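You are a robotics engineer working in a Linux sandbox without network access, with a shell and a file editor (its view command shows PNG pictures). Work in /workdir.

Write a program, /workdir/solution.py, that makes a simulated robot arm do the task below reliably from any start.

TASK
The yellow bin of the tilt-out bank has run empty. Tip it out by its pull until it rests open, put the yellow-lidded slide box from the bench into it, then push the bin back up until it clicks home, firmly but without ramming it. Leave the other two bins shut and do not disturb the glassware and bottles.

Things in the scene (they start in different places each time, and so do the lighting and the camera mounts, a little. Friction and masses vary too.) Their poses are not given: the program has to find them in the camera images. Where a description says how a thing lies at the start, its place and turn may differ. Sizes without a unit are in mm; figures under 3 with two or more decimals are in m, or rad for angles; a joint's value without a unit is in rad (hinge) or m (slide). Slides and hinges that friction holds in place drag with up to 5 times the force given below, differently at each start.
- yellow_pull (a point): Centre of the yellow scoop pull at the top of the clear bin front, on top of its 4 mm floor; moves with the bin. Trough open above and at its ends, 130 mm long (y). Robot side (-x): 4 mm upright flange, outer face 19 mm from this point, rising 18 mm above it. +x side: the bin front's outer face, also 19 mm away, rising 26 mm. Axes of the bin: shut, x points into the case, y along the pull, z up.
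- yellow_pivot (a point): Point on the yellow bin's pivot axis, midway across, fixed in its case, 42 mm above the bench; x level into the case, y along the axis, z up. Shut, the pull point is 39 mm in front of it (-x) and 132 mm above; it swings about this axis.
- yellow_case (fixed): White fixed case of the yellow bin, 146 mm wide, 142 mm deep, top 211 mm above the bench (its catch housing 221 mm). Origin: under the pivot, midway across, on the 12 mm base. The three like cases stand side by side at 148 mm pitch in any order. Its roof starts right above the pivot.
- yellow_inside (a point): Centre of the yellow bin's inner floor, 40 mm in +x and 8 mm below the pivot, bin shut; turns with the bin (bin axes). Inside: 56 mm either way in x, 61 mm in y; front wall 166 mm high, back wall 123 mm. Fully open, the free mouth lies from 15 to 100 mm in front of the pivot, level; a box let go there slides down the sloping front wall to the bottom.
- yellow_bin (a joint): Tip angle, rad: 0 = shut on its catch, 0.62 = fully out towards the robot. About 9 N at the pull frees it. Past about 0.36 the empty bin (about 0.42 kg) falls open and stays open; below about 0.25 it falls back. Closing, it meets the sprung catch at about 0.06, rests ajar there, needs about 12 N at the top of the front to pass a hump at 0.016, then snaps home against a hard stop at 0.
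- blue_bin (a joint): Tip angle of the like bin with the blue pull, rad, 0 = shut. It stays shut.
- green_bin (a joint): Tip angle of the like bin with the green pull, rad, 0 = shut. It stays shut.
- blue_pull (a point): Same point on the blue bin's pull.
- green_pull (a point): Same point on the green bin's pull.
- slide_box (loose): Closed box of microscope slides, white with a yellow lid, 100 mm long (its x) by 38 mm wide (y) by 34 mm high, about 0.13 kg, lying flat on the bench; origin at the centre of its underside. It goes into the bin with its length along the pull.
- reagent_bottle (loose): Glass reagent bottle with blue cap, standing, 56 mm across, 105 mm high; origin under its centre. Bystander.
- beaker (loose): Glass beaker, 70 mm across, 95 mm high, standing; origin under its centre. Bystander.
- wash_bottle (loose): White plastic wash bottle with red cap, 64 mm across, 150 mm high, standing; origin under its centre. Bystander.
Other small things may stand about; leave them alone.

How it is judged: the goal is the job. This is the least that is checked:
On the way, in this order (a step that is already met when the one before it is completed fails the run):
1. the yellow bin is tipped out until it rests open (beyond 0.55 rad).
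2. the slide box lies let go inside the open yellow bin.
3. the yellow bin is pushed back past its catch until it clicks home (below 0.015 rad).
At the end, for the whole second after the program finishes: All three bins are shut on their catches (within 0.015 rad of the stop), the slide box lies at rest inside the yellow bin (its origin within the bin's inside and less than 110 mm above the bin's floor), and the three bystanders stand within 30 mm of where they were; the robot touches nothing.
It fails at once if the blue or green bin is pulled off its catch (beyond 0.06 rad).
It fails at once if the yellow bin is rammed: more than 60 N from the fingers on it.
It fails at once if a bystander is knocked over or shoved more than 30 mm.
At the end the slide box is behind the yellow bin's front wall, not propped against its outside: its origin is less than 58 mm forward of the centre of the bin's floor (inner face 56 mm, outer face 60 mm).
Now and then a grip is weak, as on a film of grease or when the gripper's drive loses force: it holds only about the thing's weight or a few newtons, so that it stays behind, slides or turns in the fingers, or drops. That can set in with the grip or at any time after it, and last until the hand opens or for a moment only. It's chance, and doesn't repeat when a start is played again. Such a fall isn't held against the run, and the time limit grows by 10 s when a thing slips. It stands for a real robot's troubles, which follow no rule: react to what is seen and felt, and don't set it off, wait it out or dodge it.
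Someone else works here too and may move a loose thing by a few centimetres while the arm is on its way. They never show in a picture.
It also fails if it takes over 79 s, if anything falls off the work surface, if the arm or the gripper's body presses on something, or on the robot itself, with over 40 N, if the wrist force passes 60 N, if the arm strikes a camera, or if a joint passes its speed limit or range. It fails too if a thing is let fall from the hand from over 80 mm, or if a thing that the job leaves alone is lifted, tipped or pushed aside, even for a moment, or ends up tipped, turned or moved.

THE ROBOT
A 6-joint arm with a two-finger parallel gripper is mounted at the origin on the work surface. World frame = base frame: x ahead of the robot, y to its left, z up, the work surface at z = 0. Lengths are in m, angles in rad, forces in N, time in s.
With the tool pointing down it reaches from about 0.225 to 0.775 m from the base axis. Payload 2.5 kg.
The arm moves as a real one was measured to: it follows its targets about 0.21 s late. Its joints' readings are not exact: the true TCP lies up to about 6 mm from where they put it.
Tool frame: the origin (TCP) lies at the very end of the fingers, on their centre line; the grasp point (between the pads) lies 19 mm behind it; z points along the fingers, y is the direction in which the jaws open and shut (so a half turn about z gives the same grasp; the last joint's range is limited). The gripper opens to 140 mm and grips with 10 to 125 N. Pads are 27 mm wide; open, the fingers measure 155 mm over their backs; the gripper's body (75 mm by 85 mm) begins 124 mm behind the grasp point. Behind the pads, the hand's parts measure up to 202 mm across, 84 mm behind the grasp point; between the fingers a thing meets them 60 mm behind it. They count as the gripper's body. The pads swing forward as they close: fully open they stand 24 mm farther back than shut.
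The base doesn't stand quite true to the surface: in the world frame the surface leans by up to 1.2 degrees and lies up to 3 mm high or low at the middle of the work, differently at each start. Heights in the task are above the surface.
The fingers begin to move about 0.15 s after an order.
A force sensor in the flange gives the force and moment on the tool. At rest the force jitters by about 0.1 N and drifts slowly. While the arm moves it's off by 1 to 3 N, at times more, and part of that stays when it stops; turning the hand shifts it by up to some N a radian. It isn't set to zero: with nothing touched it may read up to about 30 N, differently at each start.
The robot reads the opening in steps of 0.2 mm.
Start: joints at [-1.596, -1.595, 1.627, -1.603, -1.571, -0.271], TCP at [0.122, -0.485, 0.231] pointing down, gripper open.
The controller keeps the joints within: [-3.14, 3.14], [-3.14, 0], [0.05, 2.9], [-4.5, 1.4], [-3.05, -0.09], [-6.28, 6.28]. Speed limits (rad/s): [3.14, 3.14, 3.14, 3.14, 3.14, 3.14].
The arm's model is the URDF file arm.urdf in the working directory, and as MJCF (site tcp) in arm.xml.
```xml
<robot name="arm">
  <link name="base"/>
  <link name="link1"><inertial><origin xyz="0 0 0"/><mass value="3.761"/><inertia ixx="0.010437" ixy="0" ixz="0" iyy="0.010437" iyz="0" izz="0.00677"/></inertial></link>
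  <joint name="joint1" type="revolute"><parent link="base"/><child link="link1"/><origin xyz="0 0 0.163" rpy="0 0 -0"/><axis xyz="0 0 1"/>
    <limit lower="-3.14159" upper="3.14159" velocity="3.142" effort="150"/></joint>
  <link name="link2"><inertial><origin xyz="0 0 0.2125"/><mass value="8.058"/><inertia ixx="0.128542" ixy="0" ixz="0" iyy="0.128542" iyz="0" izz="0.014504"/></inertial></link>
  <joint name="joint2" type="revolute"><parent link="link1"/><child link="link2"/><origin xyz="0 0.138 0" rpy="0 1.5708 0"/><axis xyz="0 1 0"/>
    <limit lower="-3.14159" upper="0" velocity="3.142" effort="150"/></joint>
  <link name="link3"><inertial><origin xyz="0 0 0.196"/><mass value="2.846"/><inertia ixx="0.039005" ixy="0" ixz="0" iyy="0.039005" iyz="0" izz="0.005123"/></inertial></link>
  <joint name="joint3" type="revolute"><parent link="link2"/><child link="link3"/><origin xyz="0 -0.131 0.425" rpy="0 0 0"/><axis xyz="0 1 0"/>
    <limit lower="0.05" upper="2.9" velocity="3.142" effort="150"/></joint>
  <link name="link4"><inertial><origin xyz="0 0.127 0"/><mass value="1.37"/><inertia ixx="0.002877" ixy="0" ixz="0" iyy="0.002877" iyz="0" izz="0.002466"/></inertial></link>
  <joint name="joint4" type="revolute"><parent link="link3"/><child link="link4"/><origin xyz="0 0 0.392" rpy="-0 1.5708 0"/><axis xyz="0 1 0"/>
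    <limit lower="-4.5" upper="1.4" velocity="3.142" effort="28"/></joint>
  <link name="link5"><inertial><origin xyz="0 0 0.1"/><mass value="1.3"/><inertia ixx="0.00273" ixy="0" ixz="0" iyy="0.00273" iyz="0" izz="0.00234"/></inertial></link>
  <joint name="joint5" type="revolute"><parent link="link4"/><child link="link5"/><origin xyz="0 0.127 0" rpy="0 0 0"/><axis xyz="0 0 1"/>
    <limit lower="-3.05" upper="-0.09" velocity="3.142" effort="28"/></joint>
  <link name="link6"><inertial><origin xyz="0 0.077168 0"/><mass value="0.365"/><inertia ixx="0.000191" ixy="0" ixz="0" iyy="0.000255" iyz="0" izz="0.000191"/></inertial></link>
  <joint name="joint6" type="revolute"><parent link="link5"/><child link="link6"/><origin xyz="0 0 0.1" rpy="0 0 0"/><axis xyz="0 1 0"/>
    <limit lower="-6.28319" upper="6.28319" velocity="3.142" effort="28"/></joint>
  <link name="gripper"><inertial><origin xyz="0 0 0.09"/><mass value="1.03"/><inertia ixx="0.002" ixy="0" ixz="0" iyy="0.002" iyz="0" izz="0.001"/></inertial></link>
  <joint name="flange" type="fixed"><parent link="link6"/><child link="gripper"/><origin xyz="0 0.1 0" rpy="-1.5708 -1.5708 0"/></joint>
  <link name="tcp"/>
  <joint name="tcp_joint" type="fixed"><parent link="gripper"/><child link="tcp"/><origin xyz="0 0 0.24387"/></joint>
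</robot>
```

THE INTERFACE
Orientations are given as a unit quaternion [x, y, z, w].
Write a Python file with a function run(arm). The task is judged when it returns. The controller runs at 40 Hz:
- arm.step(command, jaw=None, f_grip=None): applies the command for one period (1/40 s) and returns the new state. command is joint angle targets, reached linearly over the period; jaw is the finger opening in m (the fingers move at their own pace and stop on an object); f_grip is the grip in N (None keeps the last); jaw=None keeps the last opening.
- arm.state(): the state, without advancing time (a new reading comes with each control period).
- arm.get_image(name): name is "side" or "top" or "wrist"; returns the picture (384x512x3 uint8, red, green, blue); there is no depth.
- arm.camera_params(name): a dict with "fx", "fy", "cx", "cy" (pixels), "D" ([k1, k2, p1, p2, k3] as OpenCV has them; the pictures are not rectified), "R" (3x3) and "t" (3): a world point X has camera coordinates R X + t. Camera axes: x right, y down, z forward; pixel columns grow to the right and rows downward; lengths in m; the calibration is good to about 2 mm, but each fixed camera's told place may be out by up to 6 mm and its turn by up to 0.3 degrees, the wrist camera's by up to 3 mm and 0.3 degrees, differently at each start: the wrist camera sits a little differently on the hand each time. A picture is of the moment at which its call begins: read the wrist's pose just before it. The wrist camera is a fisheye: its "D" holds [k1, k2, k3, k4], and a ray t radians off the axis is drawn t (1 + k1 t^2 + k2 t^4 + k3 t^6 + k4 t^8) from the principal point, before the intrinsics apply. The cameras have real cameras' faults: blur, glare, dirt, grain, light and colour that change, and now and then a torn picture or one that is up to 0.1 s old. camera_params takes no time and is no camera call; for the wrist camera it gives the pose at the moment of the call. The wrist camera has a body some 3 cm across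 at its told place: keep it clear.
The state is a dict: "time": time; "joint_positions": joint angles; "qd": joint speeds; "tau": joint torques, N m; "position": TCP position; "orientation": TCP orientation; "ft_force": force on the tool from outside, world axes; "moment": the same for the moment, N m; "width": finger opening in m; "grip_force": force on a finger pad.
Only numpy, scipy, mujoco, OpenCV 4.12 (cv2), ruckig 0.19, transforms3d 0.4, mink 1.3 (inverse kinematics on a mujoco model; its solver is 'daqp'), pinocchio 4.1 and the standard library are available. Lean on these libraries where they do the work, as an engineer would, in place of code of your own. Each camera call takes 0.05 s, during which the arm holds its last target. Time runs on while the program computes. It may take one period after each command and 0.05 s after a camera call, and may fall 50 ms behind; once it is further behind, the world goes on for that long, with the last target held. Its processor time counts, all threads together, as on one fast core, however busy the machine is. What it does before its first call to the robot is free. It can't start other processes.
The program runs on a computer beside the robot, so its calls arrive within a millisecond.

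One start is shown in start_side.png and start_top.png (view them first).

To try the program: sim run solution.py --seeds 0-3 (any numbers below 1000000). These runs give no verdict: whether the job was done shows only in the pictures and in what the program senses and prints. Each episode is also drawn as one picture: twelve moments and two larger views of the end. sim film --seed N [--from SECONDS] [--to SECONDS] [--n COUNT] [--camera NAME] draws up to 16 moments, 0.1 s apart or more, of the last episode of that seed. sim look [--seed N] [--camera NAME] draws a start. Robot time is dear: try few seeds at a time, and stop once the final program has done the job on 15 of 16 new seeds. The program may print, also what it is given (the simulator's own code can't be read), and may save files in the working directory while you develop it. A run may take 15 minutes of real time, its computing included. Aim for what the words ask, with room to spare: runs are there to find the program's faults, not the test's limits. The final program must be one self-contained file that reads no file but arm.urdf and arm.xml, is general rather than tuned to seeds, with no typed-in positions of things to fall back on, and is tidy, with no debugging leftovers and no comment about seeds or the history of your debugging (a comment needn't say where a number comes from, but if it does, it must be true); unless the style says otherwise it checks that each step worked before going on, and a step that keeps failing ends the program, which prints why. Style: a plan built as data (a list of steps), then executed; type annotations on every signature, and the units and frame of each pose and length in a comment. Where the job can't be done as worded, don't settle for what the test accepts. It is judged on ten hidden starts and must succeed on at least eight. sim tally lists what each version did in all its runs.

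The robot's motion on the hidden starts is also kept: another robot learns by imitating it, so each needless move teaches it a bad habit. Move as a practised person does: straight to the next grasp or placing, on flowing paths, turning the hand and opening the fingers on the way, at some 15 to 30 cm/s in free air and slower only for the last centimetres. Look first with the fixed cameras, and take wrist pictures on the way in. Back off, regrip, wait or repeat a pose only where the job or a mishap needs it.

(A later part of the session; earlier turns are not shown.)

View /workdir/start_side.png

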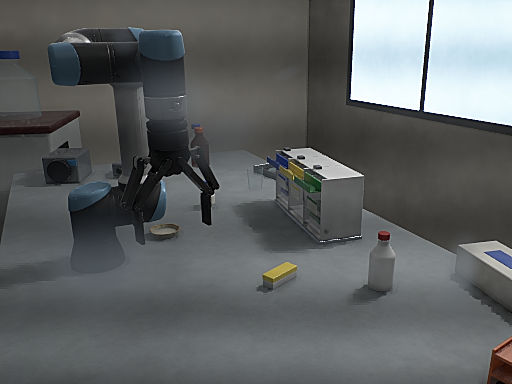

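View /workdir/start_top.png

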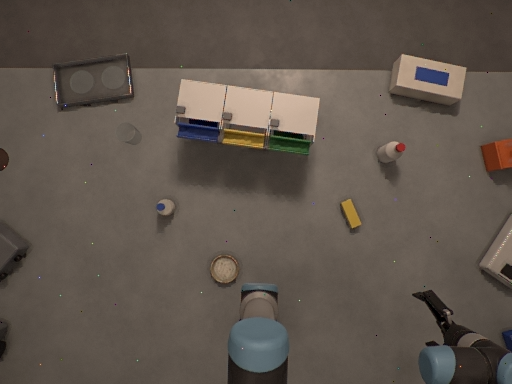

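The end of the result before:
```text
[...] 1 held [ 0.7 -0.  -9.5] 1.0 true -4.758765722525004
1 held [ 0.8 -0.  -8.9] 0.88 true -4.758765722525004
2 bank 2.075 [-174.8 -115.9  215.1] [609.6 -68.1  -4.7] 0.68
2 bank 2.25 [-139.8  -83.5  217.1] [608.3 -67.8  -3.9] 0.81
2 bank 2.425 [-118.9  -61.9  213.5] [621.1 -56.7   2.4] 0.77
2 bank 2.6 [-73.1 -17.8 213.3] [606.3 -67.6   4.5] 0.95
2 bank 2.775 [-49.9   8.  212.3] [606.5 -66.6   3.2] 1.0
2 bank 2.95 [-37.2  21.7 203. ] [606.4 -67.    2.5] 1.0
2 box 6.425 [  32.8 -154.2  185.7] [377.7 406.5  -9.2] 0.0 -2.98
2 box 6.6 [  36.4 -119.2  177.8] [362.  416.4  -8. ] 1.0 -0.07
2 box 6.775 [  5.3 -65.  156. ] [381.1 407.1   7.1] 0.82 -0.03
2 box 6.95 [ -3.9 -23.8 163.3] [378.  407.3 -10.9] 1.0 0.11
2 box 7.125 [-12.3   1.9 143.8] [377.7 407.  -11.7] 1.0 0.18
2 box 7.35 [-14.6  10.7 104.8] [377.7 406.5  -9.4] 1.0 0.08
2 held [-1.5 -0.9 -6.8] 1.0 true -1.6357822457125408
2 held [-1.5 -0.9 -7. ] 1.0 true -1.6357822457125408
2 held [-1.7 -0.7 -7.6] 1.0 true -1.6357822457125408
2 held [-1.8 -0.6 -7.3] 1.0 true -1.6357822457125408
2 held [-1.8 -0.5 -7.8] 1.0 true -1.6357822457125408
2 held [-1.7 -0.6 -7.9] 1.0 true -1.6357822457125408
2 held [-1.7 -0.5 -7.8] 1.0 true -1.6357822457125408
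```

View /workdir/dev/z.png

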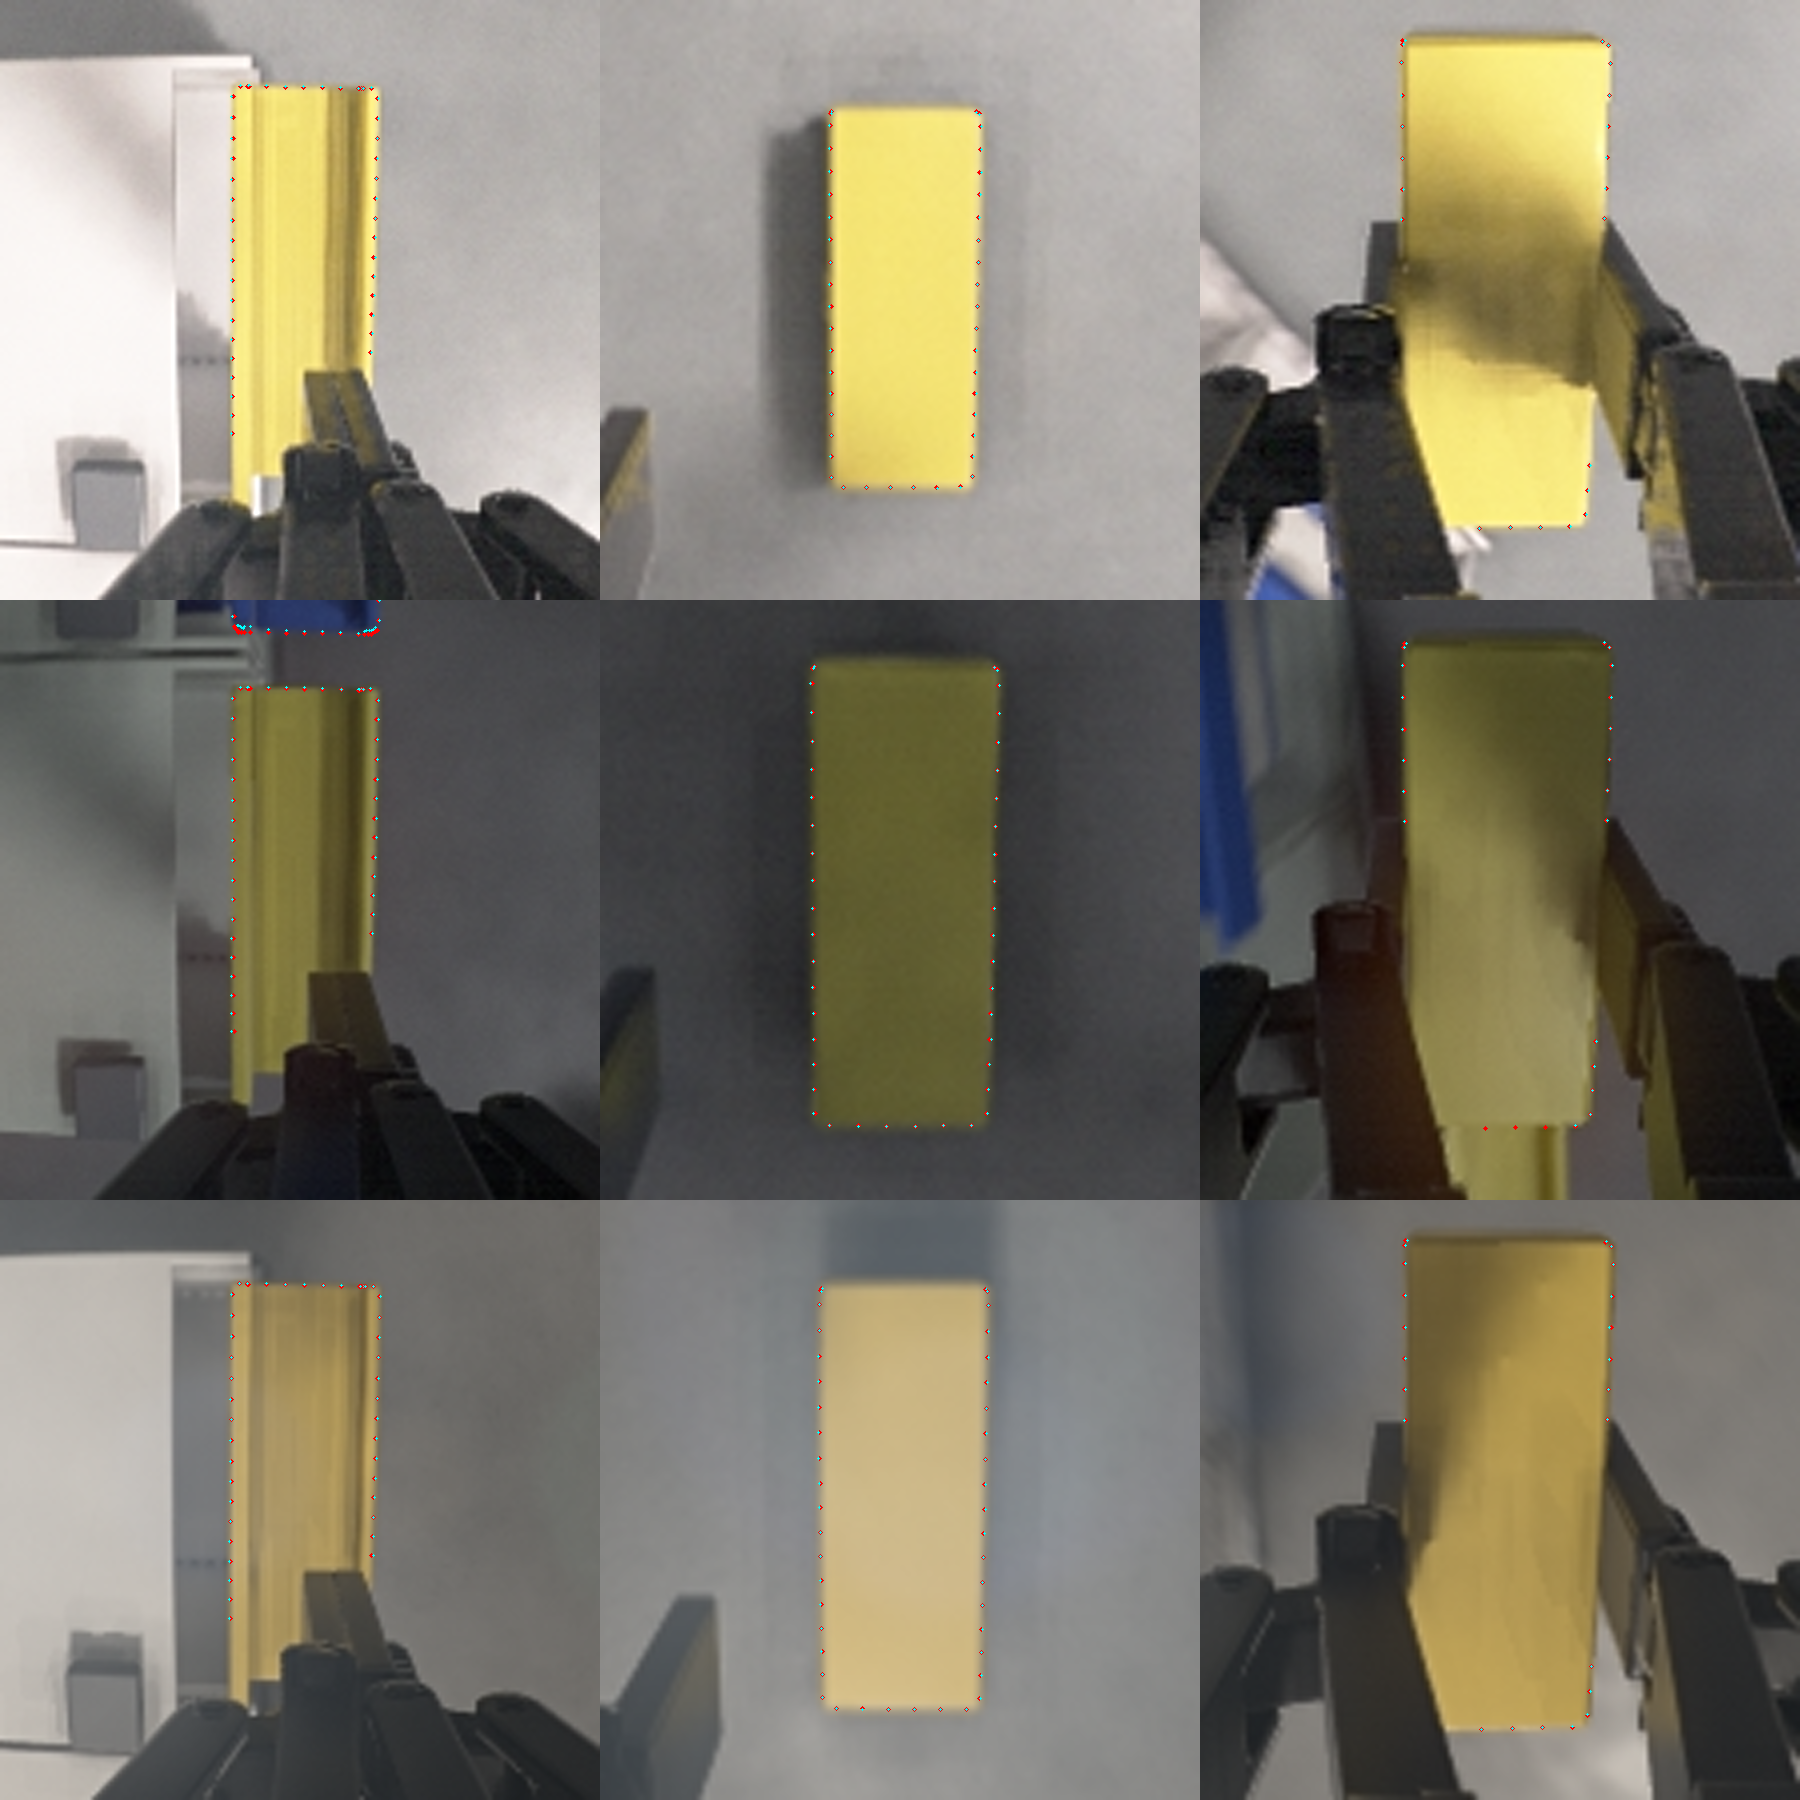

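```bash
cd /workdir; cat > dev/ed.py <<'E'
class Ed:
    def __enter__(s): s.t=open('solution.py').read();return s
    def __exit__(s,e,*a):
        if not e: open('solution.py','w').write(s.t)
    def rep(s,a,b):
        assert s.t.count(a)==1,(s.t.count(a),a);s.t=s.t.replace(a,b)
    def span(s,a,b,new):
        i=s.t.index(a);j=s.t.index(b,i);s.t=s.t[:i]+new+s.t[j:]
E
PYTHONPATH=dev python - <<'E'
from ed import Ed
with Ed() as e:
    e.rep('''        for other in parts:
            free &= np.isinf(other.entry(view.eye, beside))
''','''        for other in parts:
            entry = other.entry(view.eye, beside)
            free &= np.isinf(entry) if other.colour == colour else entry > 0.995
''')
    e.span('    def home_in','# ---------------------------------------------------------------- choosing','''    def home_in(self, route: Sequence[Waypoint], thing: Array,
                locate: Callable[[View, Array], Optional[Array]]) -> Iterator[Array]:
        """Follow a route to a thing (world pose), bending it to where the wrist camera sees that.

        A sighting counts once two pictures in a row agree, which leaves out stale and torn ones;
        each such pose is yielded. The last leg is only travelled while the aim is steady.
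        """
        gate, aim = (np.linalg.inv(thing) @ waypoint.hand for waypoint in route[-2:])
        sightings: list[Array] = []
        steady_from, on_last_leg = np.inf, False
        self.path.extend(route[:-1])
        for _ in self.guarded(self.waiting(self.path.run_left() + 4.0), 12.0):
            if self.look_due() and distance(self.hand(), thing @ gate) < 0.22:
                seen = locate(self.look(), thing)
                if seen is not None:
                    sightings.append(seen)
                    if len(sightings) > 1 and distance(seen @ aim, sightings[-2] @ aim) < 0.005:
                        height = np.median([sighting[2, 3] for sighting in sightings[-5:]])
                        seen = pose(z=height - seen[2, 3]) @ seen
                        shift = coordinates(seen @ aim) - coordinates(thing @ aim)
                        duration = self.path.steer(shift)
                        if np.linalg.norm(shift[:2]) > 0.004:
                            steady_from = self.path.clock + duration - 0.2
                        else:
                            steady_from = min(steady_from, self.path.clock)
                        thing = seen
                        yield thing
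                    elif np.linalg.norm((seen - thing)[:2, 3]) > 0.014:
                        steady_from = np.inf
            steady = self.path.clock >= steady_from
            if on_last_leg and np.isinf(steady_from):
                self.path, on_last_leg = Path(self.hand()), False
                self.path.extend([route[-2]._replace(hand=thing @ gate)])
            elif steady and self.path.run_left() <= PERIOD:
                if on_last_leg:
                    return
                self.path.extend([route[-1]._replace(hand=thing @ aim)])
                on_last_leg = True
        raise Mishap("the wrist camera gets no steady sight of it")


''')
    e.span('HOOK_Y =','# The hand with the box','''HOOK_Y = 0.032  # m, bank frame: off centre, so that the wrist camera sees both ends of the pull
OVER_PULL, TROUGH_RIM, IN_TROUGH = (-0.040, 0.225), (-0.038, 0.170), (-0.038, 0.139)
OFF_CATCH = (-0.058, 0.136)
SWING = ((-0.076, 0.127), (-0.095, 0.114), (-0.110, 0.104))
SWING_END, OVER_SWING_END = (-0.123, 0.099), (-0.130, 0.175)
# For pushing, the hand leans with the bin; upright, it would lock on the front's edge by friction.
# These places turn with the bin: (x, z) in m, bin frame.
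BEFORE_FRONT, ON_FRONT = (-0.037, 0.142), (-0.0275, 0.143)
CATCH = 0.06  # rad, tip angle at which the closing bin meets its catch
LEAN = 0.45  # rad, the hand's lean towards the robot at the fully open bin
''')
    e.rep('ry=-0.45)','ry=-LEAN)')
    e.span('    def at_pull','    def obstacles','''    def at_pull(self, place: Span, speed: float, ease: float = 0.2, tip: float = 0.0) -> Waypoint:
        """Waypoint with the fingertips at (x, z), m, in the frame of a bin tipped by tip (rad)."""
        fingers = pose(place[0], HOOK_Y, place[1], ry=tip * (1 - LEAN / BIN_OPEN))
        return Waypoint(self.bank.frame @ pose(ry=-tip) @ fingers, speed, ease)

''')
    e.span('        route = [self.at_pull(OVER_PULL, CRUISE','    def tip_open','''        route = [self.at_pull(place, speed, ease, self.tip) for place, speed, ease in
                 ((OVER_PULL, CRUISE, 0.5), (TROUGH_RIM, 0.12, 0.2), (IN_TROUGH, 0.07, 0.2))]
        for frame in robot.home_in(route, self.bank.frame, locate):
            self.bank = self.bank._replace(frame=frame)

''')
    e.span('        above = Waypoint(self.box','        planned =','''        width, start = self.box.span(grasp.hand), hand_at(robot.path.goal)
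        above = Waypoint(self.box.frame @ grasp.hand @ pose(z=0.04), 0.18, 0.2)
        down = Waypoint(self.box.frame @ grasp.hand @ pose(z=-pad_setback(width)), 0.1, 0.25)
        ways = itertools.chain([[]] if distance(start, above.hand) < 0.06 else [], self.ways_up())
        route = clearest(start, ([*way, above, down] for way in ways),
                         PALM + finger_shape(grasp.opening), self.obstacles())
''')
    e.span('        width = self.box.span(grasp.hand)\n','        robot.jaw = 0.0','        robot.play(robot.guarded(robot.arriving(), 10.0))\n')
    e.span('        route = [self.at_pull(OVER_SWING_END, 0.2','class Step','''        route = [self.at_pull((BEFORE_FRONT[0], 0.2), 0.2, 0.3, self.tip),
                 self.at_pull(BEFORE_FRONT, 0.12, 0.2, self.tip)]
        if self.tip > 3 * CATCH:
            angles = np.linspace(self.tip - 0.04, CATCH + 0.02, 5)
            route += [self.at_pull(ON_FRONT, speed, 0.2, angle)
                      for angle, speed in zip(angles, (0.05, 0.1, 0.12, 0.12, 0.08))]
        robot.play(robot.guarded(robot.flowing(route)))
        zero, inward = robot.force(16), self.bank.frame[:3, 0]
        past_home = (ON_FRONT[0] + 0.012, ON_FRONT[1])
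        for _ in robot.arriving([self.at_pull(past_home, 0.015)]):
            push = (zero - robot.force()) @ inward
            short = ON_FRONT[0] - to_local(self.bank.frame, robot.state["position"])[0]
            if push > (PRESS_FORCE if short < 0.002 else 1.4 * PRESS_FORCE):
                break
        robot.path = Path(robot.hand())
        robot.play(robot.arriving([Waypoint(robot.hand() @ pose(x=-0.009, z=0.002), 0.06, 0.2),
                                   Waypoint(robot.hand() @ pose(x=-0.012, z=0.06), 0.18, 0.3)]))
        self.expect_tip(-CATCH / 2, CATCH / 2)

    def lift(self, height: float = 0.25) -> None:
        """Draw the hand back until the TCP is at a height (m, world), by default above the bank."""
        hand = hand_at(self.robot.path.goal)
        rise = max(height - hand[2, 3], 0.0)
        self.robot.play(self.robot.arriving([Waypoint(hand @ pose(z=rise / hand[2, 2]), 0.2)]))

    def review_bin(self) -> None:
        """Lift the hand off the bin and see at what angle that stands."""
        self.lift()
        self.expect_tip(-0.1, BIN_OPEN + 0.1)

    def review_box(self) -> None:
        """Open the hand and find the box again, on the bench or in the bin; rise only as needed."""
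        robot = self.robot
        self.let_go(max(robot.state["width"] + 0.012, 0.055))
        for height, cameras in ((0.06, ["wrist"]), (0.25, ["wrist", "wrist", "top", "side"])):
            self.lift(height)
            below = Box(pose(*robot.state["position"][:2], self.box.frame[2, 3]), self.box.shape)
            for name in cameras:
                view = robot.look(name)
                box = find_box(view, below, 0.25, self.bank.solids(self.tip), tumbled=True)
                if box is not None:
                    self.box = box
                    return
                if name == "wrist" and self.box_in_bin(view):
                    self.stowed = True
                    return
        raise Mishap("the box is nowhere to be seen")


''')
    e.rep('PRESS_FORCE = 22.0','PRESS_FORCE = 20.0')
    e.rep('''            if self.robot.state["width"] < 0.025:''','''            if self.robot.state["width"] < width - 0.008:''')
    e.rep('''        for _ in self.robot.guarded(motion, 12.0):''','''        width = self.robot.state["width"]
        for _ in self.robot.guarded(motion, 12.0):''')
E
python dev/t4.py | grep -v bank | awk 'NR%1==0' | grep -v held; python dev/t4.py | grep held | awk 'NR%3==0';python dev/go.py 0-2
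```

```text
seed 0: stopped at 0.00 s: the program stopped with an error, or used up its computing time (0.0 s)
  peaks: {'wrist_N': 0.0, 'joint_speed': 0.0}
    Traceback (most recent call last):
      File "/workdir/dev/recorded.py", line 1009, in <module>
        Step("hook the pull", Job.hook_pull, Job.lift_clear, "hook the pull"),
                                             ^^^^^^^^^^^^^^
    AttributeError: type object 'Job' has no attribute 'lift_clear'
seed 1: stopped at 0.00 s: the program stopped with an error, or used up its computing time (0.0 s)
  peaks: {'wrist_N': 0.0, 'joint_speed': 0.0}
    Traceback (most recent call last):
      File "/workdir/dev/recorded.py", line 1009, in <module>
        Step("hook the pull", Job.hook_pull, Job.lift_clear, "hook the pull"),
                                             ^^^^^^^^^^^^^^
    AttributeError: type object 'Job' has no attribute 'lift_clear'
seed 2: stopped at 0.00 s: the program stopped with an error, or used up its computing time (0.0 s)
  peaks: {'wrist_N': 0.0, 'joint_speed': 0.0}
    Traceback (most recent call last):
      File "/workdir/dev/recorded.py", line 1009, in <module>
        Step("hook the pull", Job.hook_pull, Job.lift_clear, "hook the pull"),
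                                             ^^^^^^^^^^^^^^
    AttributeError: type object 'Job' has no attribute 'lift_clear'
3 run
Traceback (most recent call last):
  File "/workdir/dev/t4.py", line 2, in <module>
    from solution import *
  File "/workdir/solution.py", line 1009, in <module>
    Step("hook the pull", Job.hook_pull, Job.lift_clear, "hook the pull"),
                                         ^^^^^^^^^^^^^^
AttributeError: type object 'Job' has no attribute 'lift_clear'
Traceback (most recent call last):
  File "/workdir/dev/t4.py", line 2, in <module>
    from solution import *
  File "/workdir/solution.py", line 1009, in <module>
    Step("hook the pull", Job.hook_pull, Job.lift_clear, "hook the pull"),
                                         ^^^^^^^^^^^^^^
AttributeError: type object 'Job' has no attribute 'lift_clear'
```

```bash
cd /workdir; sed -i 's/Job.lift_clear/Job.lift/' solution.py; wc -l solution.py; python dev/t4.py >dev/o.txt && { grep box dev/o.txt; grep held dev/o.txt| awk 'NR%3==0';python dev/go.py 0-2; }
```

```text
1044 solution.py
0 box 5.95 [  35.9 -166.7  191.1] [381.1 296.6 -10.3] 1.0 -0.22
0 box 6.125 [  25.8 -117.5  175.7] [381.9 292.7  -3. ] 1.0 -0.21
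0 box 6.3 [ 16.4 -71.2 167.3] [382.2 291.7  -2.8] 1.0 -0.24
0 box 6.475 [  7.7 -30.4 158.8] [382.5 291.   -4.4] 1.0 0.14
0 box 6.65 [  2.5  -6.5 141.3] [382.4 290.3  -4.7] 1.0 0.1
0 box 9.875 [  0.4  -0.9 241.9] [382.6 291.3  -4.4] 1.0 0.08
0 box 10.05 [  0.6  -0.8 237.6] [382.4 291.3  -3.4] 1.0 0.05
0 box 10.225 [  0.8  -0.6 214.4] [382.8 291.5  -4.9] 1.0 0.08
0 box 10.4 [  1.4  -0.3 176.2] [382.8 291.7  -5.3] 1.0 0.07
0 box 10.575 [  1.7  -0.2 139.5] [382.6 291.9  -5.5] 1.0 0.11
1 box 6.875 [ 19.6 176.9 178.9] [ 448.6 -297.9    1.8] 1.0 -0.15
1 box 7.05 [ 12.1 130.6 170.9] [ 449.3 -297.7    3.2] 1.0 -0.14
1 box 7.225 [  9.  103.9 166. ] [ 445.8 -316.9    1.4] 1.0 -0.11
1 box 7.4 [ -1.6  44.6 154.7] [ 450.2 -298.5    3. ] 1.0 -0.1
1 box 7.575 [ -5.4  19.1 141.8] [ 450.1 -297.5   -2.6] 1.0 -0.05
1 box 7.825 [ -6.9   9.6 102.5] [ 450.1 -297.4   -3.6] 1.0 0.03
1 box 8.0 [-7.1  8.8 74. ] [ 450.  -297.3   -4.4] 1.0 -0.01
2 box 6.425 [  48.  -166.2  184.9] [362.4 418.5  -8.5] 1.0 -0.4
2 box 6.6 [  36.9 -121.5  180.8] [361.5 418.7 -10.9] 1.0 -0.22
2 box 6.775 [  8.  -65.7 172.8] [378.4 407.8  -9.7] 0.88 -0.0
2 box 6.95 [ -3.8 -23.  161.4] [377.9 406.5  -9. ] 1.0 0.06
2 box 7.125 [-11.9   3.6 139.1] [377.3 405.3  -7. ] 1.0 0.02
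2 box 7.35 [-14.1  12.3 100.7] [377.2 404.8  -5.3] 1.0 -0.03
0 held [-1.9 -1.2 -8. ] 1.0 true -3.774154151505911
0 held [-2.1 -1.1 -7.8] 1.0 true -3.774154151505911
1 held [ 0.8 -0.2 -9.6] 1.0 true -4.758765722525004
1 held [ 0.7 -0.3 -9.5] 1.0 true -4.758765722525004
1 held [ 0.8 -0.6 -8.5] 0.9 true -4.758765722525004
2 held [-1.6 -1.  -7.3] 1.0 true -1.6357822457125408
2 held [-1.6 -0.9 -7.4] 1.0 true -1.6357822457125408
seed 0: ran (19.5 s, 0.05 s of it while the program computed)
  peaks: {'wrist_N': 26.05, 'joint_speed': 0.52}
    6.8 s, grip the box: the hand met an obstacle
    Done: the slide box is in the yellow bin and the bin is shut.
    survey 0.0 | hook 3.2 | tip 4.8 (0.635) | choose 4.8 | choose 7.5 | grip 9.5 | stow 14.0 | push 18.1 (0.000)
seed 1: ran (18.72 s)
  peaks: {'wrist_N': 28.26, 'joint_speed': 0.31}
    Done: the slide box is in the yellow bin and the bin is shut.
    survey 0.0 | hook 4.0 | tip 5.5 (0.600) | choose 5.5 | grip 8.9 | stow 13.5 | push 17.4 (0.002)
seed 2: ran (18.67 s, 0.05 s of it while the program computed)
  peaks: {'wrist_N': 28.76, 'joint_speed': 0.3}; upsets: ['slide_box was moved 19 mm at 6.7 s']
    Done: the slide box is in the yellow bin and the bin is shut.
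    survey 0.0 | hook 3.5 | tip 5.0 (0.632) | choose 5.0 | grip 8.4 | stow 13.2 | push 17.3 (0.001)
seed 0 drawn, picture: /workdir/pics/film_27_0.png
seed 1 drawn, picture: /workdir/pics/film_27_1.png
seed 2 drawn, picture: /workdir/pics/film_27_2.png
3 run
```

```bash
cd /workdir; python dev/t4.py | grep bank; python dev/show.py 0 4.6 7.0 3; python dev/show.py 1 13.4 15.8 3;  python dev/show.py 1 15.8 17.4 1;python dev/show.py 2 15.8 16.9 1
```

```text
0 bank 1.9 [-183.4 -100.4  208. ] [ 584.  -135.9   -1.4] 0.79
0 bank 2.075 [-145.9  -69.9  204.4] [ 581.4 -135.     5.2] 0.79
0 bank 2.25 [-111.3  -38.6  208.8] [ 581.8 -135.     3.8] 0.91
0 bank 2.425 [-76.2  -8.7 208.8] [ 581.3 -133.7    6.5] 0.94
0 bank 2.6 [-49.1  18.6 216. ] [ 581.4 -134.1    1.5] 1.0
0 bank 2.775 [-35.3  33.8 209.9] [ 581.4 -134.3    1.1] 1.0
0 bank 2.95 [-30.6  38.1 193.3] [ 581.2 -134.3    0.9] 1.0
0 bank 3.125 [-29.5  39.1 175.1] [ 581.2 -134.2    1.6] 1.0
1 bank 2.675 [-168.  -134.6  212.4] [636.6 134.4   1.2] 0.9
1 bank 2.85 [-140.5  -96.4  214.1] [636.3 134.7   1.7] 0.96
1 bank 3.025 [-111.6  -58.3  214.9] [634.8 134.9   3.1] 0.89
1 bank 3.2 [-81.7 -23.3 216.2] [634.3 135.4   5.4] 0.89
1 bank 3.375 [-58.5   3.6 216.9] [634.7 135.8   3.1] 0.86
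1 bank 3.6 [-47.2  20.6 201.3] [635.1 135.2   2.3] 0.9
1 bank 3.775 [-44.7  23.6 183.1] [635.1 135.2   2. ] 0.89
1 bank 3.95 [-44.1  24.2 163.1] [635.3 135.3   6.2] 0.9
2 bank 2.15 [-173.6 -108.2  216. ] [609.9 -67.7  -5.5] 0.88
2 bank 2.325 [-137.9  -74.6  215.5] [607.6 -68.2  -2.4] 0.82
2 bank 2.5 [-103.5  -41.1  213.8] [606.6 -68.7   2. ] 0.91
2 bank 2.675 [-72.6  -8.9 211.8] [606.  -67.5   6. ] 0.98
2 bank 2.85 [-49.5  18.  213.2] [606.4 -66.8   3. ] 1.0
2 bank 3.1 [-35.2  34.2 200.5] [607.1 -65.8  -0.8] 1.0
2 bank 3.275 [-31.8  37.7 181.2] [606.2 -66.7   1.2] 1.0
2 bank 3.45 [-30.8  38.8 165.9] [606.3 -66.8   1.5] 1.0
4.600 tip t [-113.5   32.   104.2] [0. 0. 0.] -0.0 0.0
4.675 tip t [-118.1   32.   105.5] [-0.4 -0.8 -0.8] -0.0 0.0
4.750 tip t [-121.3   32.   111.2] [-0.4 -1.5  0.2] -0.0 0.0
4.875 grip  [-124.4   31.9  128. ] [-0.2 -1.1 -0.2] -0.0 0.0
4.950 grip  [-126.    32.2  139.6] [ 0.2 -0.4  0.4] -0.0 0.0
5.025 grip  [-127.9   33.7  150.9] [ 0.5 -1.4  0.8] 16.1 0.0
5.100 grip  [-131.1   38.5  159.6] [-0.7 -2.   0.5] 34.9 0.0
5.175 grip  [-136.    47.8  164.3] [ 0.6 -4.   0.9] 53.7 0.0
5.250 grip  [-142.4   61.   165.5] [ 1.3 -4.2  2. ] 72.5 0.0
5.325 grip  [-149.6   76.5  164.6] [ 1.  -1.9 -0.1] 91.0 0.0
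5.400 grip  [-157.4   93.3  162.4] [ 0.6 -1.4 -0.8] 99.8 0.0
5.475 grip  [-165.5  110.8  159.6] [ 2.1 -2.6  1.1] 100.0 0.0
5.550 grip  [-173.7  128.6  156.5] [ 2.6 -2.2  2.7] 100.0 0.0
5.625 grip  [-182.   146.5  153.2] [ 2.5 -3.   0.8] 100.0 0.0
5.700 grip  [-190.4  164.5  149.8] [ 3.7 -4.2  1.6] 100.0 0.0
5.775 grip  [-198.7  182.5  146.4] [ 4.5 -5.6  1.2] 100.0 0.0
5.850 grip  [-207.1  200.5  143. ] [ 4.7 -5.4  0.4] 100.0 0.0
5.925 grip  [-215.5  218.6  139.5] [ 5.7 -5.3  2.7] 100.0 0.0
6.050 grip  [-229.7  249.1  133.7] [ 4.7 -6.   0.9] 100.0 0.0
6.125 grip  [-237.8  266.6  130.4] [ 4.9 -7.1  1. ] 100.0 0.0
6.250 grip  [-251.9  296.8  124.6] [ 4.4 -9.3  1.3] 100.0 0.0
6.375 grip  [-265.3  325.5  118.1] [ 5.8 -8.5  0.2] 100.0 0.0
6.450 grip  [-272.5  340.3  113.3] [ 4.9 -9.   1. ] 100.0 0.0
6.575 grip  [-281.6  358.6  101.4] [  4.1 -10.3   0.6] 100.0 0.0
6.650 grip  [-284.8  364.9   92.6] [  5.8 -10.3   1.1] 100.0 0.0
6.775 grip  [-287.2  369.4   73.7] [  4.7 -11.2   1.2] 100.0 0.0
6.850 grip  [-287.6  370.3   61.6] [  6.3 -10.8   2.2] 100.0 0.0
6.925 grip  [-288.5  369.9   53.3] [  4.3 -10.9  -2.3] 100.0 0.0
7.000 grip  [-287.9  370.1   56.6] [  4.9 -10.7   0.9] 103.9 0.0
13.400 stow  [-51.6  -0.6 127.4] [0. 0. 0.] 47.8 0.0
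13.475 stow  [-57.7  -0.5 140.3] [-0.9  0.   0.4] 47.8 0.0
13.600 push  [-68.2  -0.5 162.6] [-0.2 -0.2  0.2] 47.8 0.0
13.675 push  [-74.1  -0.3 174.5] [ 0.1 -0.1  1. ] 47.8 0.0
13.750 push  [-79.8   0.3 183.6] [ 1.  -0.2  1.9] 31.7 0.0
13.825 push  [-85.9   1.9 187.5] [1.1 0.1 0.5] 12.9 0.0
13.900 push  [-92.9   4.9 186.5] [0.8 0.1 1.6] 0.2 0.0
13.975 push  [-101.3    9.   181.4] [0.8 0.3 1.8] 0.0 0.0
14.050 push  [-110.4   13.9  174.2] [ 0.4 -0.5  1.9] 0.0 0.0
14.125 push  [-119.5   19.   165.9] [0.2 0.6 0.9] 0.0 0.0
14.200 push  [-127.2   23.7  157.2] [0.  0.6 1.9] 0.0 0.0
14.275 push  [-131.8   27.2  148.7] [-1.2  0.8  1.4] 0.0 0.0
14.350 push  [-132.9   29.4  140.5] [-0.8  0.5  1.2] 0.0 0.0
14.425 push  [-131.2   30.7  132.7] [-0.   0.6  0.5] 0.0 0.0
14.500 push  [-128.    31.3  125. ] [-0.7  1.9 -0.4] 0.0 0.0
14.575 push  [-123.8   31.6  117.5] [-0.4  1.6  0.7] 0.0 0.0
14.650 push  [-119.4   31.8  110.4] [-0.2  0.   0.6] 0.0 0.0
14.725 push  [-115.3   31.9  105. ] [-0.3  0.5  0.1] 0.0 0.0
14.800 push  [-111.6   31.9  102.3] [-1.7  0.6  0.4] -0.0 0.6
14.875 push  [-108.2   32.   102.1] [-1.6  0.4  1.2] -0.0 0.6
14.950 push  [-105.    32.   103.2] [-2.5  0.2  0.4] -0.0 0.6
15.025 push  [-101.5   32.   105.3] [-2.2 -0.5  0.5] -0.0 0.5
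15.100 push  [-97.1  32.  108.5] [-2.4 -0.3  1.1] -0.0 0.5
15.175 push  [-91.7  32.  112.5] [-1.1  1.1 -0.5] -0.0 0.4
15.250 push  [-85.5  31.9 116.9] [-0.5  1.1 -0.8] -0.0 0.2
15.325 push  [-78.5  31.8 121.4] [ 0.3  0.3 -1. ] -0.0 0.2
15.400 push  [-71.   31.7 125.9] [1.2 0.5 0.6] -0.0 0.1
15.475 push  [-63.6  31.7 129.9] [ 1.  -0.1  0.9] -0.0 0.1
15.550 push  [-56.7  31.7 133.2] [0.9 0.9 0.4] -0.0 0.0
15.625 push  [-50.5  31.7 135.8] [ 1.2  0.7 -0. ] -0.0 0.0
15.700 push  [-45.3  31.8 137.8] [ 1.7 -0.2 -0.4] -0.0 0.0
15.775 push  [-41.6  31.8 139. ] [ 2.5  0.8 -1.1] -0.0 0.0
15.800 push  [-40.6  31.9 139.3] [0. 0. 0.] -0.0 0.0
15.825 push  [-39.8  31.9 139.5] [-0.2  0.5  0.1] -0.0 0.0
15.850 push  [-39.1  31.9 139.7] [-0.5  0.2  1. ] -0.0 0.0
15.875 push  [-38.4  31.9 139.9] [-1.2 -0.3  0.1] -0.0 0.8
15.900 push  [-38.1  31.9 139.9] [-6.2 -0.1  1.7] -0.0 2.9
15.925 push  [-37.8  31.9 139.9] [-10.    0.2   2.8] -0.0 4.6
15.950 push  [-37.6  31.9 140. ] [-11.5  -0.5   3.9] -0.0 5.3
15.975 push  [-37.3  32.  140.1] [-12.1  -0.6   3.7] -0.0 5.6
16.000 push  [-36.9  32.  140.2] [-12.5  -1.    3.8] -0.0 5.8
16.025 push  [-36.5  32.  140.3] [-12.7  -0.3   4.6] -0.0 5.7
16.050 push  [-36.1  32.  140.4] [-12.   -0.4   3.9] -0.0 5.5
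16.075 push  [-35.6  32.  140.5] [-11.2  -0.7   3.4] -0.0 5.0
16.100 push  [-35.2  32.  140.6] [-10.   -0.7   3.6] -0.0 4.5
16.125 push  [-34.7  32.  140.6] [-8.6 -0.5  2.9] -0.0 3.8
16.150 push  [-34.1  32.  140.7] [-6.5 -0.3  2.5] -0.0 3.0
16.175 push  [-33.6  32.  140.9] [-5.2  0.1  2.2] -0.0 2.1
16.200 push  [-33.  32. 141.] [-3.7  0.2  1.5] -0.0 1.2
16.225 push  [-32.5  32.  141.1] [-1.7  0.3  1.2] -0.0 0.3
16.250 push  [-31.9  32.  141.2] [-0.7  0.2  0.4] -0.0 0.0
16.275 push  [-31.5  32.  141.2] [-0.4  0.4  0.7] -0.0 0.0
16.300 push  [-31.1  32.  141.3] [-0.5  0.6  0.6] -0.0 0.0
16.325 push  [-30.7  32.  141.3] [-0.2  0.3  0.8] -0.0 0.0
16.350 push  [-30.3  32.  141.3] [-0.9 -0.2  0.5] -0.0 0.0
16.375 push  [-29.9  32.  141.4] [-0.6 -0.2  1.1] -0.0 0.0
16.400 push  [-29.6  32.  141.4] [-0.6 -0.2  0.7] -0.0 0.4
16.425 push  [-29.3  32.  141.4] [-4.2 -0.4  1.8] -0.0 2.0
16.450 push  [-29.2  32.  141.4] [-6.6 -0.   3.2] -0.0 3.1
16.475 push  [-29.   32.  141.4] [-9.3 -0.   3.8] -0.0 4.3
16.500 push  [-28.8  32.  141.4] [-11.4  -0.2   4.8] -0.0 5.4
16.525 push  [-28.7  32.  141.4] [-13.7  -0.    5.3] -0.0 6.6
16.550 push  [-28.5  32.  141.4] [-16.2   0.3   6.5] -0.0 7.7
16.575 push  [-28.4  32.  141.4] [-18.   -0.    7.6] -0.0 8.9
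16.600 push  [-28.2  32.  141.4] [-20.7  -0.1   8.4] -0.0 10.1
16.625 push  [-28.1  32.  141.4] [-23.   -0.1   9.6] -0.0 11.3
16.650 push  [-28.   32.  141.4] [-25.4  -0.1  10.6] -0.0 12.6
16.675 push  [-27.8  32.  141.5] [-27.9  -0.2  11.6] -0.0 13.8
16.700 push  [-27.8  32.  141.5] [-28.4   0.   13. ] -0.0 14.1
16.725 push  [-27.9  32.  141.5] [-26.2   0.1  11.8] -0.0 12.9
16.750 push  [-28.1  32.  141.5] [-23.4  -0.1  10.7] -0.0 11.4
16.775 push  [-28.3  32.  141.5] [-19.4  -0.7   8.2] -0.0 9.7
16.800 push  [-28.5  31.9 141.5] [-15.4  -0.7   5.7] -0.0 7.5
16.825 push  [-28.8  32.  141.6] [-10.8  -0.8   2.5] -0.0 5.1
16.850 push  [-29.2  32.  141.6] [-5.2 -0.6 -1.1] -0.0 2.4
16.875 push  [-29.6  32.  141.7] [-0.2  0.  -0.5] -0.0 0.1
16.900 push  [-30.2  32.  142.1] [ 0.6 -0.1  0.2] -0.0 0.0
16.925 push  [-30.9  32.  142.7] [ 0.3 -0.   0.2] -0.0 0.0
16.950 push  [-31.8  32.  143.5] [-0.5 -0.2  0.4] -0.0 0.0
16.975 push  [-32.8  32.  144.5] [-0.5 -0.2 -0.2] -0.0 0.0
17.000 push  [-33.7  32.  146. ] [-0.2  0.1 -0. ] -0.0 0.0
17.025 push  [-34.5  32.  147.9] [-0.2  0.  -0.2] -0.0 0.0
17.050 push  [-35.3  32.1 150.3] [-0.   0.1 -0.5] -0.0 0.0
17.075 push  [-35.9  32.  153. ] [-0.4 -0.2 -1.2] -0.0 0.0
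17.100 push  [-36.5  32.  156. ] [-0.3  0.6 -0.5] -0.0 0.0
17.125 push  [-37.   32.  159.4] [-0.3  0.6 -0. ] -0.0 0.0
17.150 push  [-37.4  32.  162.9] [ 0.7  0.8 -0.3] -0.0 0.0
17.175 push  [-37.8  32.  166.6] [ 0.6  0.6 -0.4] -0.0 0.0
17.200 push  [-38.2  32.  170.3] [-0.2  0.5 -0.6] -0.0 0.0
17.225 push  [-38.6  32.  174. ] [-0.1  0.4 -0.8] -0.0 0.0
17.250 push  [-38.9  32.  177.6] [-0.3 -0.1  0. ] -0.0 0.0
17.275 push  [-39.2  32.  181. ] [-0.6 -0.5  0.8] -0.0 0.0
17.300 push  [-39.5  32.  184.1] [-0.1 -0.3  0.5] -0.0 0.0
17.325 push  [-39.7  32.  187. ] [-0.4 -0.3 -0.2] -0.0 0.0
17.350 push  [-40.   32.  189.5] [-0.1 -0.3 -0.2] -0.0 0.0
17.375 push  [-40.2  32.  191.7] [-0.4 -0.5  0.2] -0.0 0.0
15.800 push  [-35.6  32.  140.5] [0. 0. 0.] -0.0 2.3
15.825 push  [-35.4  32.  140.6] [-3.1 -0.1  1.7] -0.0 3.7
15.850 push  [-35.2  32.  140.6] [-6.1 -0.4  3.1] -0.0 5.1
15.875 push  [-35.   32.  140.6] [-7.1 -0.4  3.7] -0.0 5.4
15.900 push  [-34.7  32.  140.7] [-7.1  0.1  3.8] -0.0 5.7
15.925 push  [-34.4  32.  140.8] [-7.3 -0.4  4.6] -0.0 5.9
15.950 push  [-34.   32.  140.8] [-7.1 -0.6  4.4] -0.0 5.8
15.975 push  [-33.6  32.  140.9] [-6.8 -0.6  4.3] -0.0 5.6
16.000 push  [-33.2  32.  141. ] [-6.5 -0.8  4.3] -0.0 5.3
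16.025 push  [-32.7  32.  141.1] [-5.2 -0.7  4.6] -0.0 4.7
16.050 push  [-32.3  32.  141.2] [-4.1 -0.4  4.2] -0.0 4.1
16.075 push  [-31.8  32.1 141.3] [-2.8 -0.1  3.8] -0.0 3.4
16.100 push  [-31.3  32.1 141.4] [-1.5  0.1  3.4] -0.0 2.7
16.125 push  [-30.7  32.1 141.5] [0.4 0.  2.2] -0.0 2.0
16.150 push  [-30.2  32.1 141.6] [ 2.  -0.3  0.4] -0.0 1.1
16.175 push  [-29.7  32.1 141.6] [ 3.6 -0.1 -0.9] -0.0 0.3
16.200 push  [-29.3  32.  141.6] [ 4.7 -0.3 -1.5] -0.0 0.0
16.225 push  [-28.9  32.  141.6] [ 4.7 -0.7 -1.2] -0.0 0.0
16.250 push  [-28.5  32.  141.6] [ 4.8 -0.4 -1.6] -0.0 0.0
16.275 push  [-28.1  32.  141.6] [ 4.7 -1.  -1.7] -0.0 0.0
16.300 push  [-27.7  32.  141.6] [ 5.  -0.2 -1.3] -0.0 0.0
16.325 push  [-27.3  32.  141.7] [ 5.1 -0.1 -1.3] -0.0 0.0
16.350 push  [-27.   32.  141.7] [ 5.2 -0.1 -1.3] -0.0 0.0
16.375 push  [-26.6  32.  141.7] [ 2.3 -0.5 -1.9] -0.0 1.3
16.400 push  [-26.5  32.  141.7] [-0.2 -0.3  0.6] -0.0 2.6
16.425 push  [-26.3  32.  141.7] [-2.7 -0.3  1.9] -0.0 3.9
16.450 push  [-26.2  32.  141.7] [-5.4 -0.6  2.6] -0.0 5.0
16.475 push  [-26.   32.  141.7] [-7.5 -0.7  3.5] -0.0 6.3
16.500 push  [-25.9  32.  141.7] [-9.7 -0.9  4.8] -0.0 7.5
16.525 push  [-25.7  32.  141.7] [-12.7  -1.1   5.9] -0.0 8.8
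16.550 push  [-25.6  32.  141.8] [-15.   -1.1   7. ] -0.0 10.1
16.575 push  [-25.5  32.  141.8] [-17.8  -1.1   8.2] -0.0 11.3
16.600 push  [-25.3  32.  141.8] [-20.6  -1.3   9.1] -0.0 12.6
16.625 push  [-25.2  32.1 141.8] [-23.1  -0.9  10. ] -0.0 13.9
16.650 push  [-25.2  32.1 141.8] [-23.1  -1.2  11.5] -0.0 14.2
16.675 push  [-25.3  32.1 141.8] [-21.3  -1.5  10.1] -0.0 13.0
16.700 push  [-25.5  32.  141.8] [-18.1  -1.1   8.6] -0.0 11.4
16.725 push  [-25.7  32.  141.8] [-14.6  -1.6   6.1] -0.0 9.6
16.750 push  [-25.9  32.  141.8] [-10.   -1.5   3.7] -0.0 7.3
16.775 push  [-26.2  32.  141.9] [-5.  -1.6 -0.2] -0.0 4.8
16.800 push  [-26.5  32.  141.9] [ 0.8 -1.5 -4. ] -0.0 1.9
16.825 push  [-26.9  32.  142.1] [ 4.8 -0.6 -2. ] -0.0 0.0
16.850 push  [-27.5  32.  142.5] [ 5.4 -0.7 -1.8] -0.0 0.0
16.875 push  [-28.2  32.  143.1] [ 4.7 -0.9 -1.7] -0.0 0.0
16.900 push  [-29.2  32.  143.8] [ 4.7 -0.9 -1.1] -0.0 0.0
```

```bash
cd /workdir; PYTHONPATH=dev python - <<'E'
from ed import Ed
with Ed() as e:
    e.span('LID = block','TRAY =','''# The slide box's lid, as large as its yellow appears in pictures, and its tray; m, from its centre.
LID = block((-0.0186, 0.0186), (-0.049, 0.049), (0.005, 0.017), "yellow")
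''')
    e.rep('''(-0.017, 0.005))  # m, from the box's centre''','(-0.017, 0.005))')
    e.span('        """Pass a motion on, but stop with a Mishap if the hand meets','                self.path = Path(self.hand())','''        """Pass a motion on, but stop with a Mishap if the force jumps by more than limit (N)."""
        for _ in motion:
            if np.linalg.norm(self.force() - np.median(self.forces[:10], axis=0)) > limit:
''')
    e.span('        for _ in robot.arriving([self.at_pull(past_home','        robot.path = Path(robot.hand())\n        robot.play','''        hump, clicked = 0.0, False
        for _ in robot.arriving([self.at_pull(past_home, 0.02)]):
            push = (zero - robot.force()) @ inward
            hump = max(hump, push)
            clicked = clicked or (hump > SEATED_FORCE and push < hump / 2)
            if push > (SEATED_FORCE if clicked else PUSH_LIMIT):
                break
''')
    e.span('PRESS_FORCE = ','\n\n\nclass Job','''SEATED_FORCE = 7.0  # N against the hard stop, after the click, that ends the push
PUSH_LIMIT = 24.0  # N, well over the catch's hump and well under ramming''')
    e.span('        self.let_go(robot.state["width"] + 0.012)','        self.stowed = any','''        self.let_go(robot.state["width"] + 0.015)
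        robot.play(robot.guarded(robot.flowing([Waypoint(release @ pose(z=0.09) @ lean, 0.2, 0.3)])))
        robot.path.extend([self.at_pull(ABOVE_FRONT, 0.18, 0.3, self.tip)])
        robot.play(robot.guarded(robot.waiting(0.15)))
        robot.jaw = 0.0
''')
    e.rep('''        route = [self.at_pull((BEFORE_FRONT[0], 0.2), 0.2, 0.3, self.tip),''','''        route = [self.at_pull(ABOVE_FRONT, 0.18, 0.3, self.tip),''')
    e.rep('BEFORE_FRONT, ON_FRONT = (-0.037, 0.142)','ABOVE_FRONT, BEFORE_FRONT, ON_FRONT = (-0.040, 0.2), (-0.037, 0.142)')
    e.rep('''            duration = max(np.linalg.norm(shift[:3]) / waypoint.speed,''','''            if np.abs(shift).max() < 1e-6:
                continue
            duration = max(np.linalg.norm(shift[:3]) / waypoint.speed,''')
    e.rep('''        self.expect_tip(0.55, 0.69)
''','''        self.expect_tip(0.55, 0.69)
        self.tip = (self.tip + BIN_OPEN) / 2
''')
    e.rep('''        self.let_go(max(robot.state["width"] + 0.012, 0.055))
''','''        x, y, _ = to_local(self.bank.frame, robot.state["position"])
        self.let_go(max(robot.state["width"] + 0.012, 0.055))
''')
    e.rep('''        raise Mishap("the box is nowhere to be seen")
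''','''        if x < -0.12 or abs(y) > 0.04:
            raise Mishap("the box is nowhere to be seen")
        print("The box left the hand over the bin and is not on the bench: taken to be in the bin.")
        self.stowed = True
''')
E
python dev/go.py 11,149,169,139,126
```

```text
seed 11: ran (15.6 s, 0.05 s of it while the program computed)
  peaks: {'wrist_N': 18.12, 'joint_speed': 0.36}
    grasp [ 0.     0.     0.014  0.    -0.3   -1.571] (0.126, False)
    7.2 s, draw the box out: the hand met an obstacle
    grasp [ 0.     0.     0.014  0.    -0.3   -1.571] (0.126, False)
    9.6 s, draw the box out: the hand met an obstacle
    grasp [ 0.     0.     0.014  0.    -0.3   -1.571] (0.126, False)
    11.9 s, draw the box out: the hand met an obstacle
    grasp [ 0.     0.     0.014  0.    -0.3   -1.571] (0.126, False)
    14.3 s, draw the box out: the hand met an obstacle
    Stopped: 'draw the box out' failed 4 times.
    survey 0.0 | hook 2.9 | tip 4.4 (0.597) | choose 4.4 | choose 8.1 | choose 10.4 | choose 12.8
seed 149: ran (15.57 s, 0.05 s of it while the program computed)
  peaks: {'wrist_N': 17.75, 'joint_speed': 0.29}; upsets: ['slide_box was moved 23 mm at 4.1 s']
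    grasp [ 0.     0.     0.014 -0.25   0.     0.   ] (0.066, True)
    7.7 s, stow the box: the hand met an obstacle
    grasp [ 0.     0.     0.014 -0.25   0.     0.   ] (0.066, True)
    9.9 s, stow the box: the hand met an obstacle
    grasp [ 0.     0.     0.014 -0.25   0.     0.   ] (0.066, True)
    12.1 s, stow the box: the hand met an obstacle
    grasp [ 0.     0.     0.014 -0.25   0.     0.   ] (0.066, True)
    14.3 s, stow the box: the hand met an obstacle
    Stopped: 'stow the box' failed 4 times.
    survey 0.0 | hook 3.8 | tip 5.3 (0.606) | choose 5.3 | grip 7.7 | choose 8.5 | grip 9.8 | choose 10.7 | grip 12.1 | choose 12.9 | grip 14.2
seed 169: ran (31.21 s, 0.18 s of it while the program computed)
  peaks: {'wrist_N': 27.29, 'joint_speed': 0.59}; upsets: ['slide_box was moved 21 mm at 3.9 s']
    grasp [ 0.     0.     0.014  0.    -0.3   -1.571] (0.126, False)
    8.9 s, draw the box out: the hand met an obstacle
    grasp [ 0.     0.03   0.014 -0.3    0.     3.142] (0.066, False)
    16.4 s, draw the box out: the hand met an obstacle
    24.5 s, stow the box: the box is not seen in the bin
    The box left the hand over the bin and is not on the bench: taken to be in the bin.
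    Done: the slide box is in the yellow bin and the bin is shut.
    survey 0.0 | hook 4.1 | tip 5.6 (0.630) | choose 5.6 | choose 9.8 | choose 17.2 | grip 20.6 | push 29.9 (0.002)
seed 139: ran (20.0 s, 0.05 s of it while the program computed)
  peaks: {'wrist_N': 17.16, 'joint_speed': 0.43}
    grasp [ 0.    -0.03   0.014  0.3    0.     0.   ] (0.066, False)
    Done: the slide box is in the yellow bin and the bin is shut.
    survey 0.0 | hook 4.2 | tip 5.7 (0.625) | choose 5.7 | draw 9.4 | grip 11.5 | stow 15.1 | push 18.6 (0.001)
seed 126: ran (23.07 s)
  peaks: {'wrist_N': 16.46, 'joint_speed': 0.3}; upsets: ['slide_box was moved 18 mm at 7.1 s']
    grasp [ 0.     0.     0.014 -0.25   0.     0.   ] (0.066, True)
    9.2 s, stow the box: the box dropped from the fingers
    16.6 s, stow the box: the box is not seen in the bin
    The box left the hand over the bin and is not on the bench: taken to be in the bin.
    Done: the slide box is in the yellow bin and the bin is shut.
    survey 0.0 | hook 3.0 | tip 4.6 (0.592) | choose 4.6 | grip 8.7 | choose 9.8 | grip 11.3 | push 21.7 (0.006)
seed 11 drawn, picture: /workdir/pics/film_32_11.png
seed 126 drawn, picture: /workdir/pics/film_32_126.png
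seed 139 drawn, picture: /workdir/pics/film_32_139.png
seed 149 drawn, picture: /workdir/pics/film_32_149.png
seed 169 drawn, picture: /workdir/pics/film_32_169.png
5 run
```

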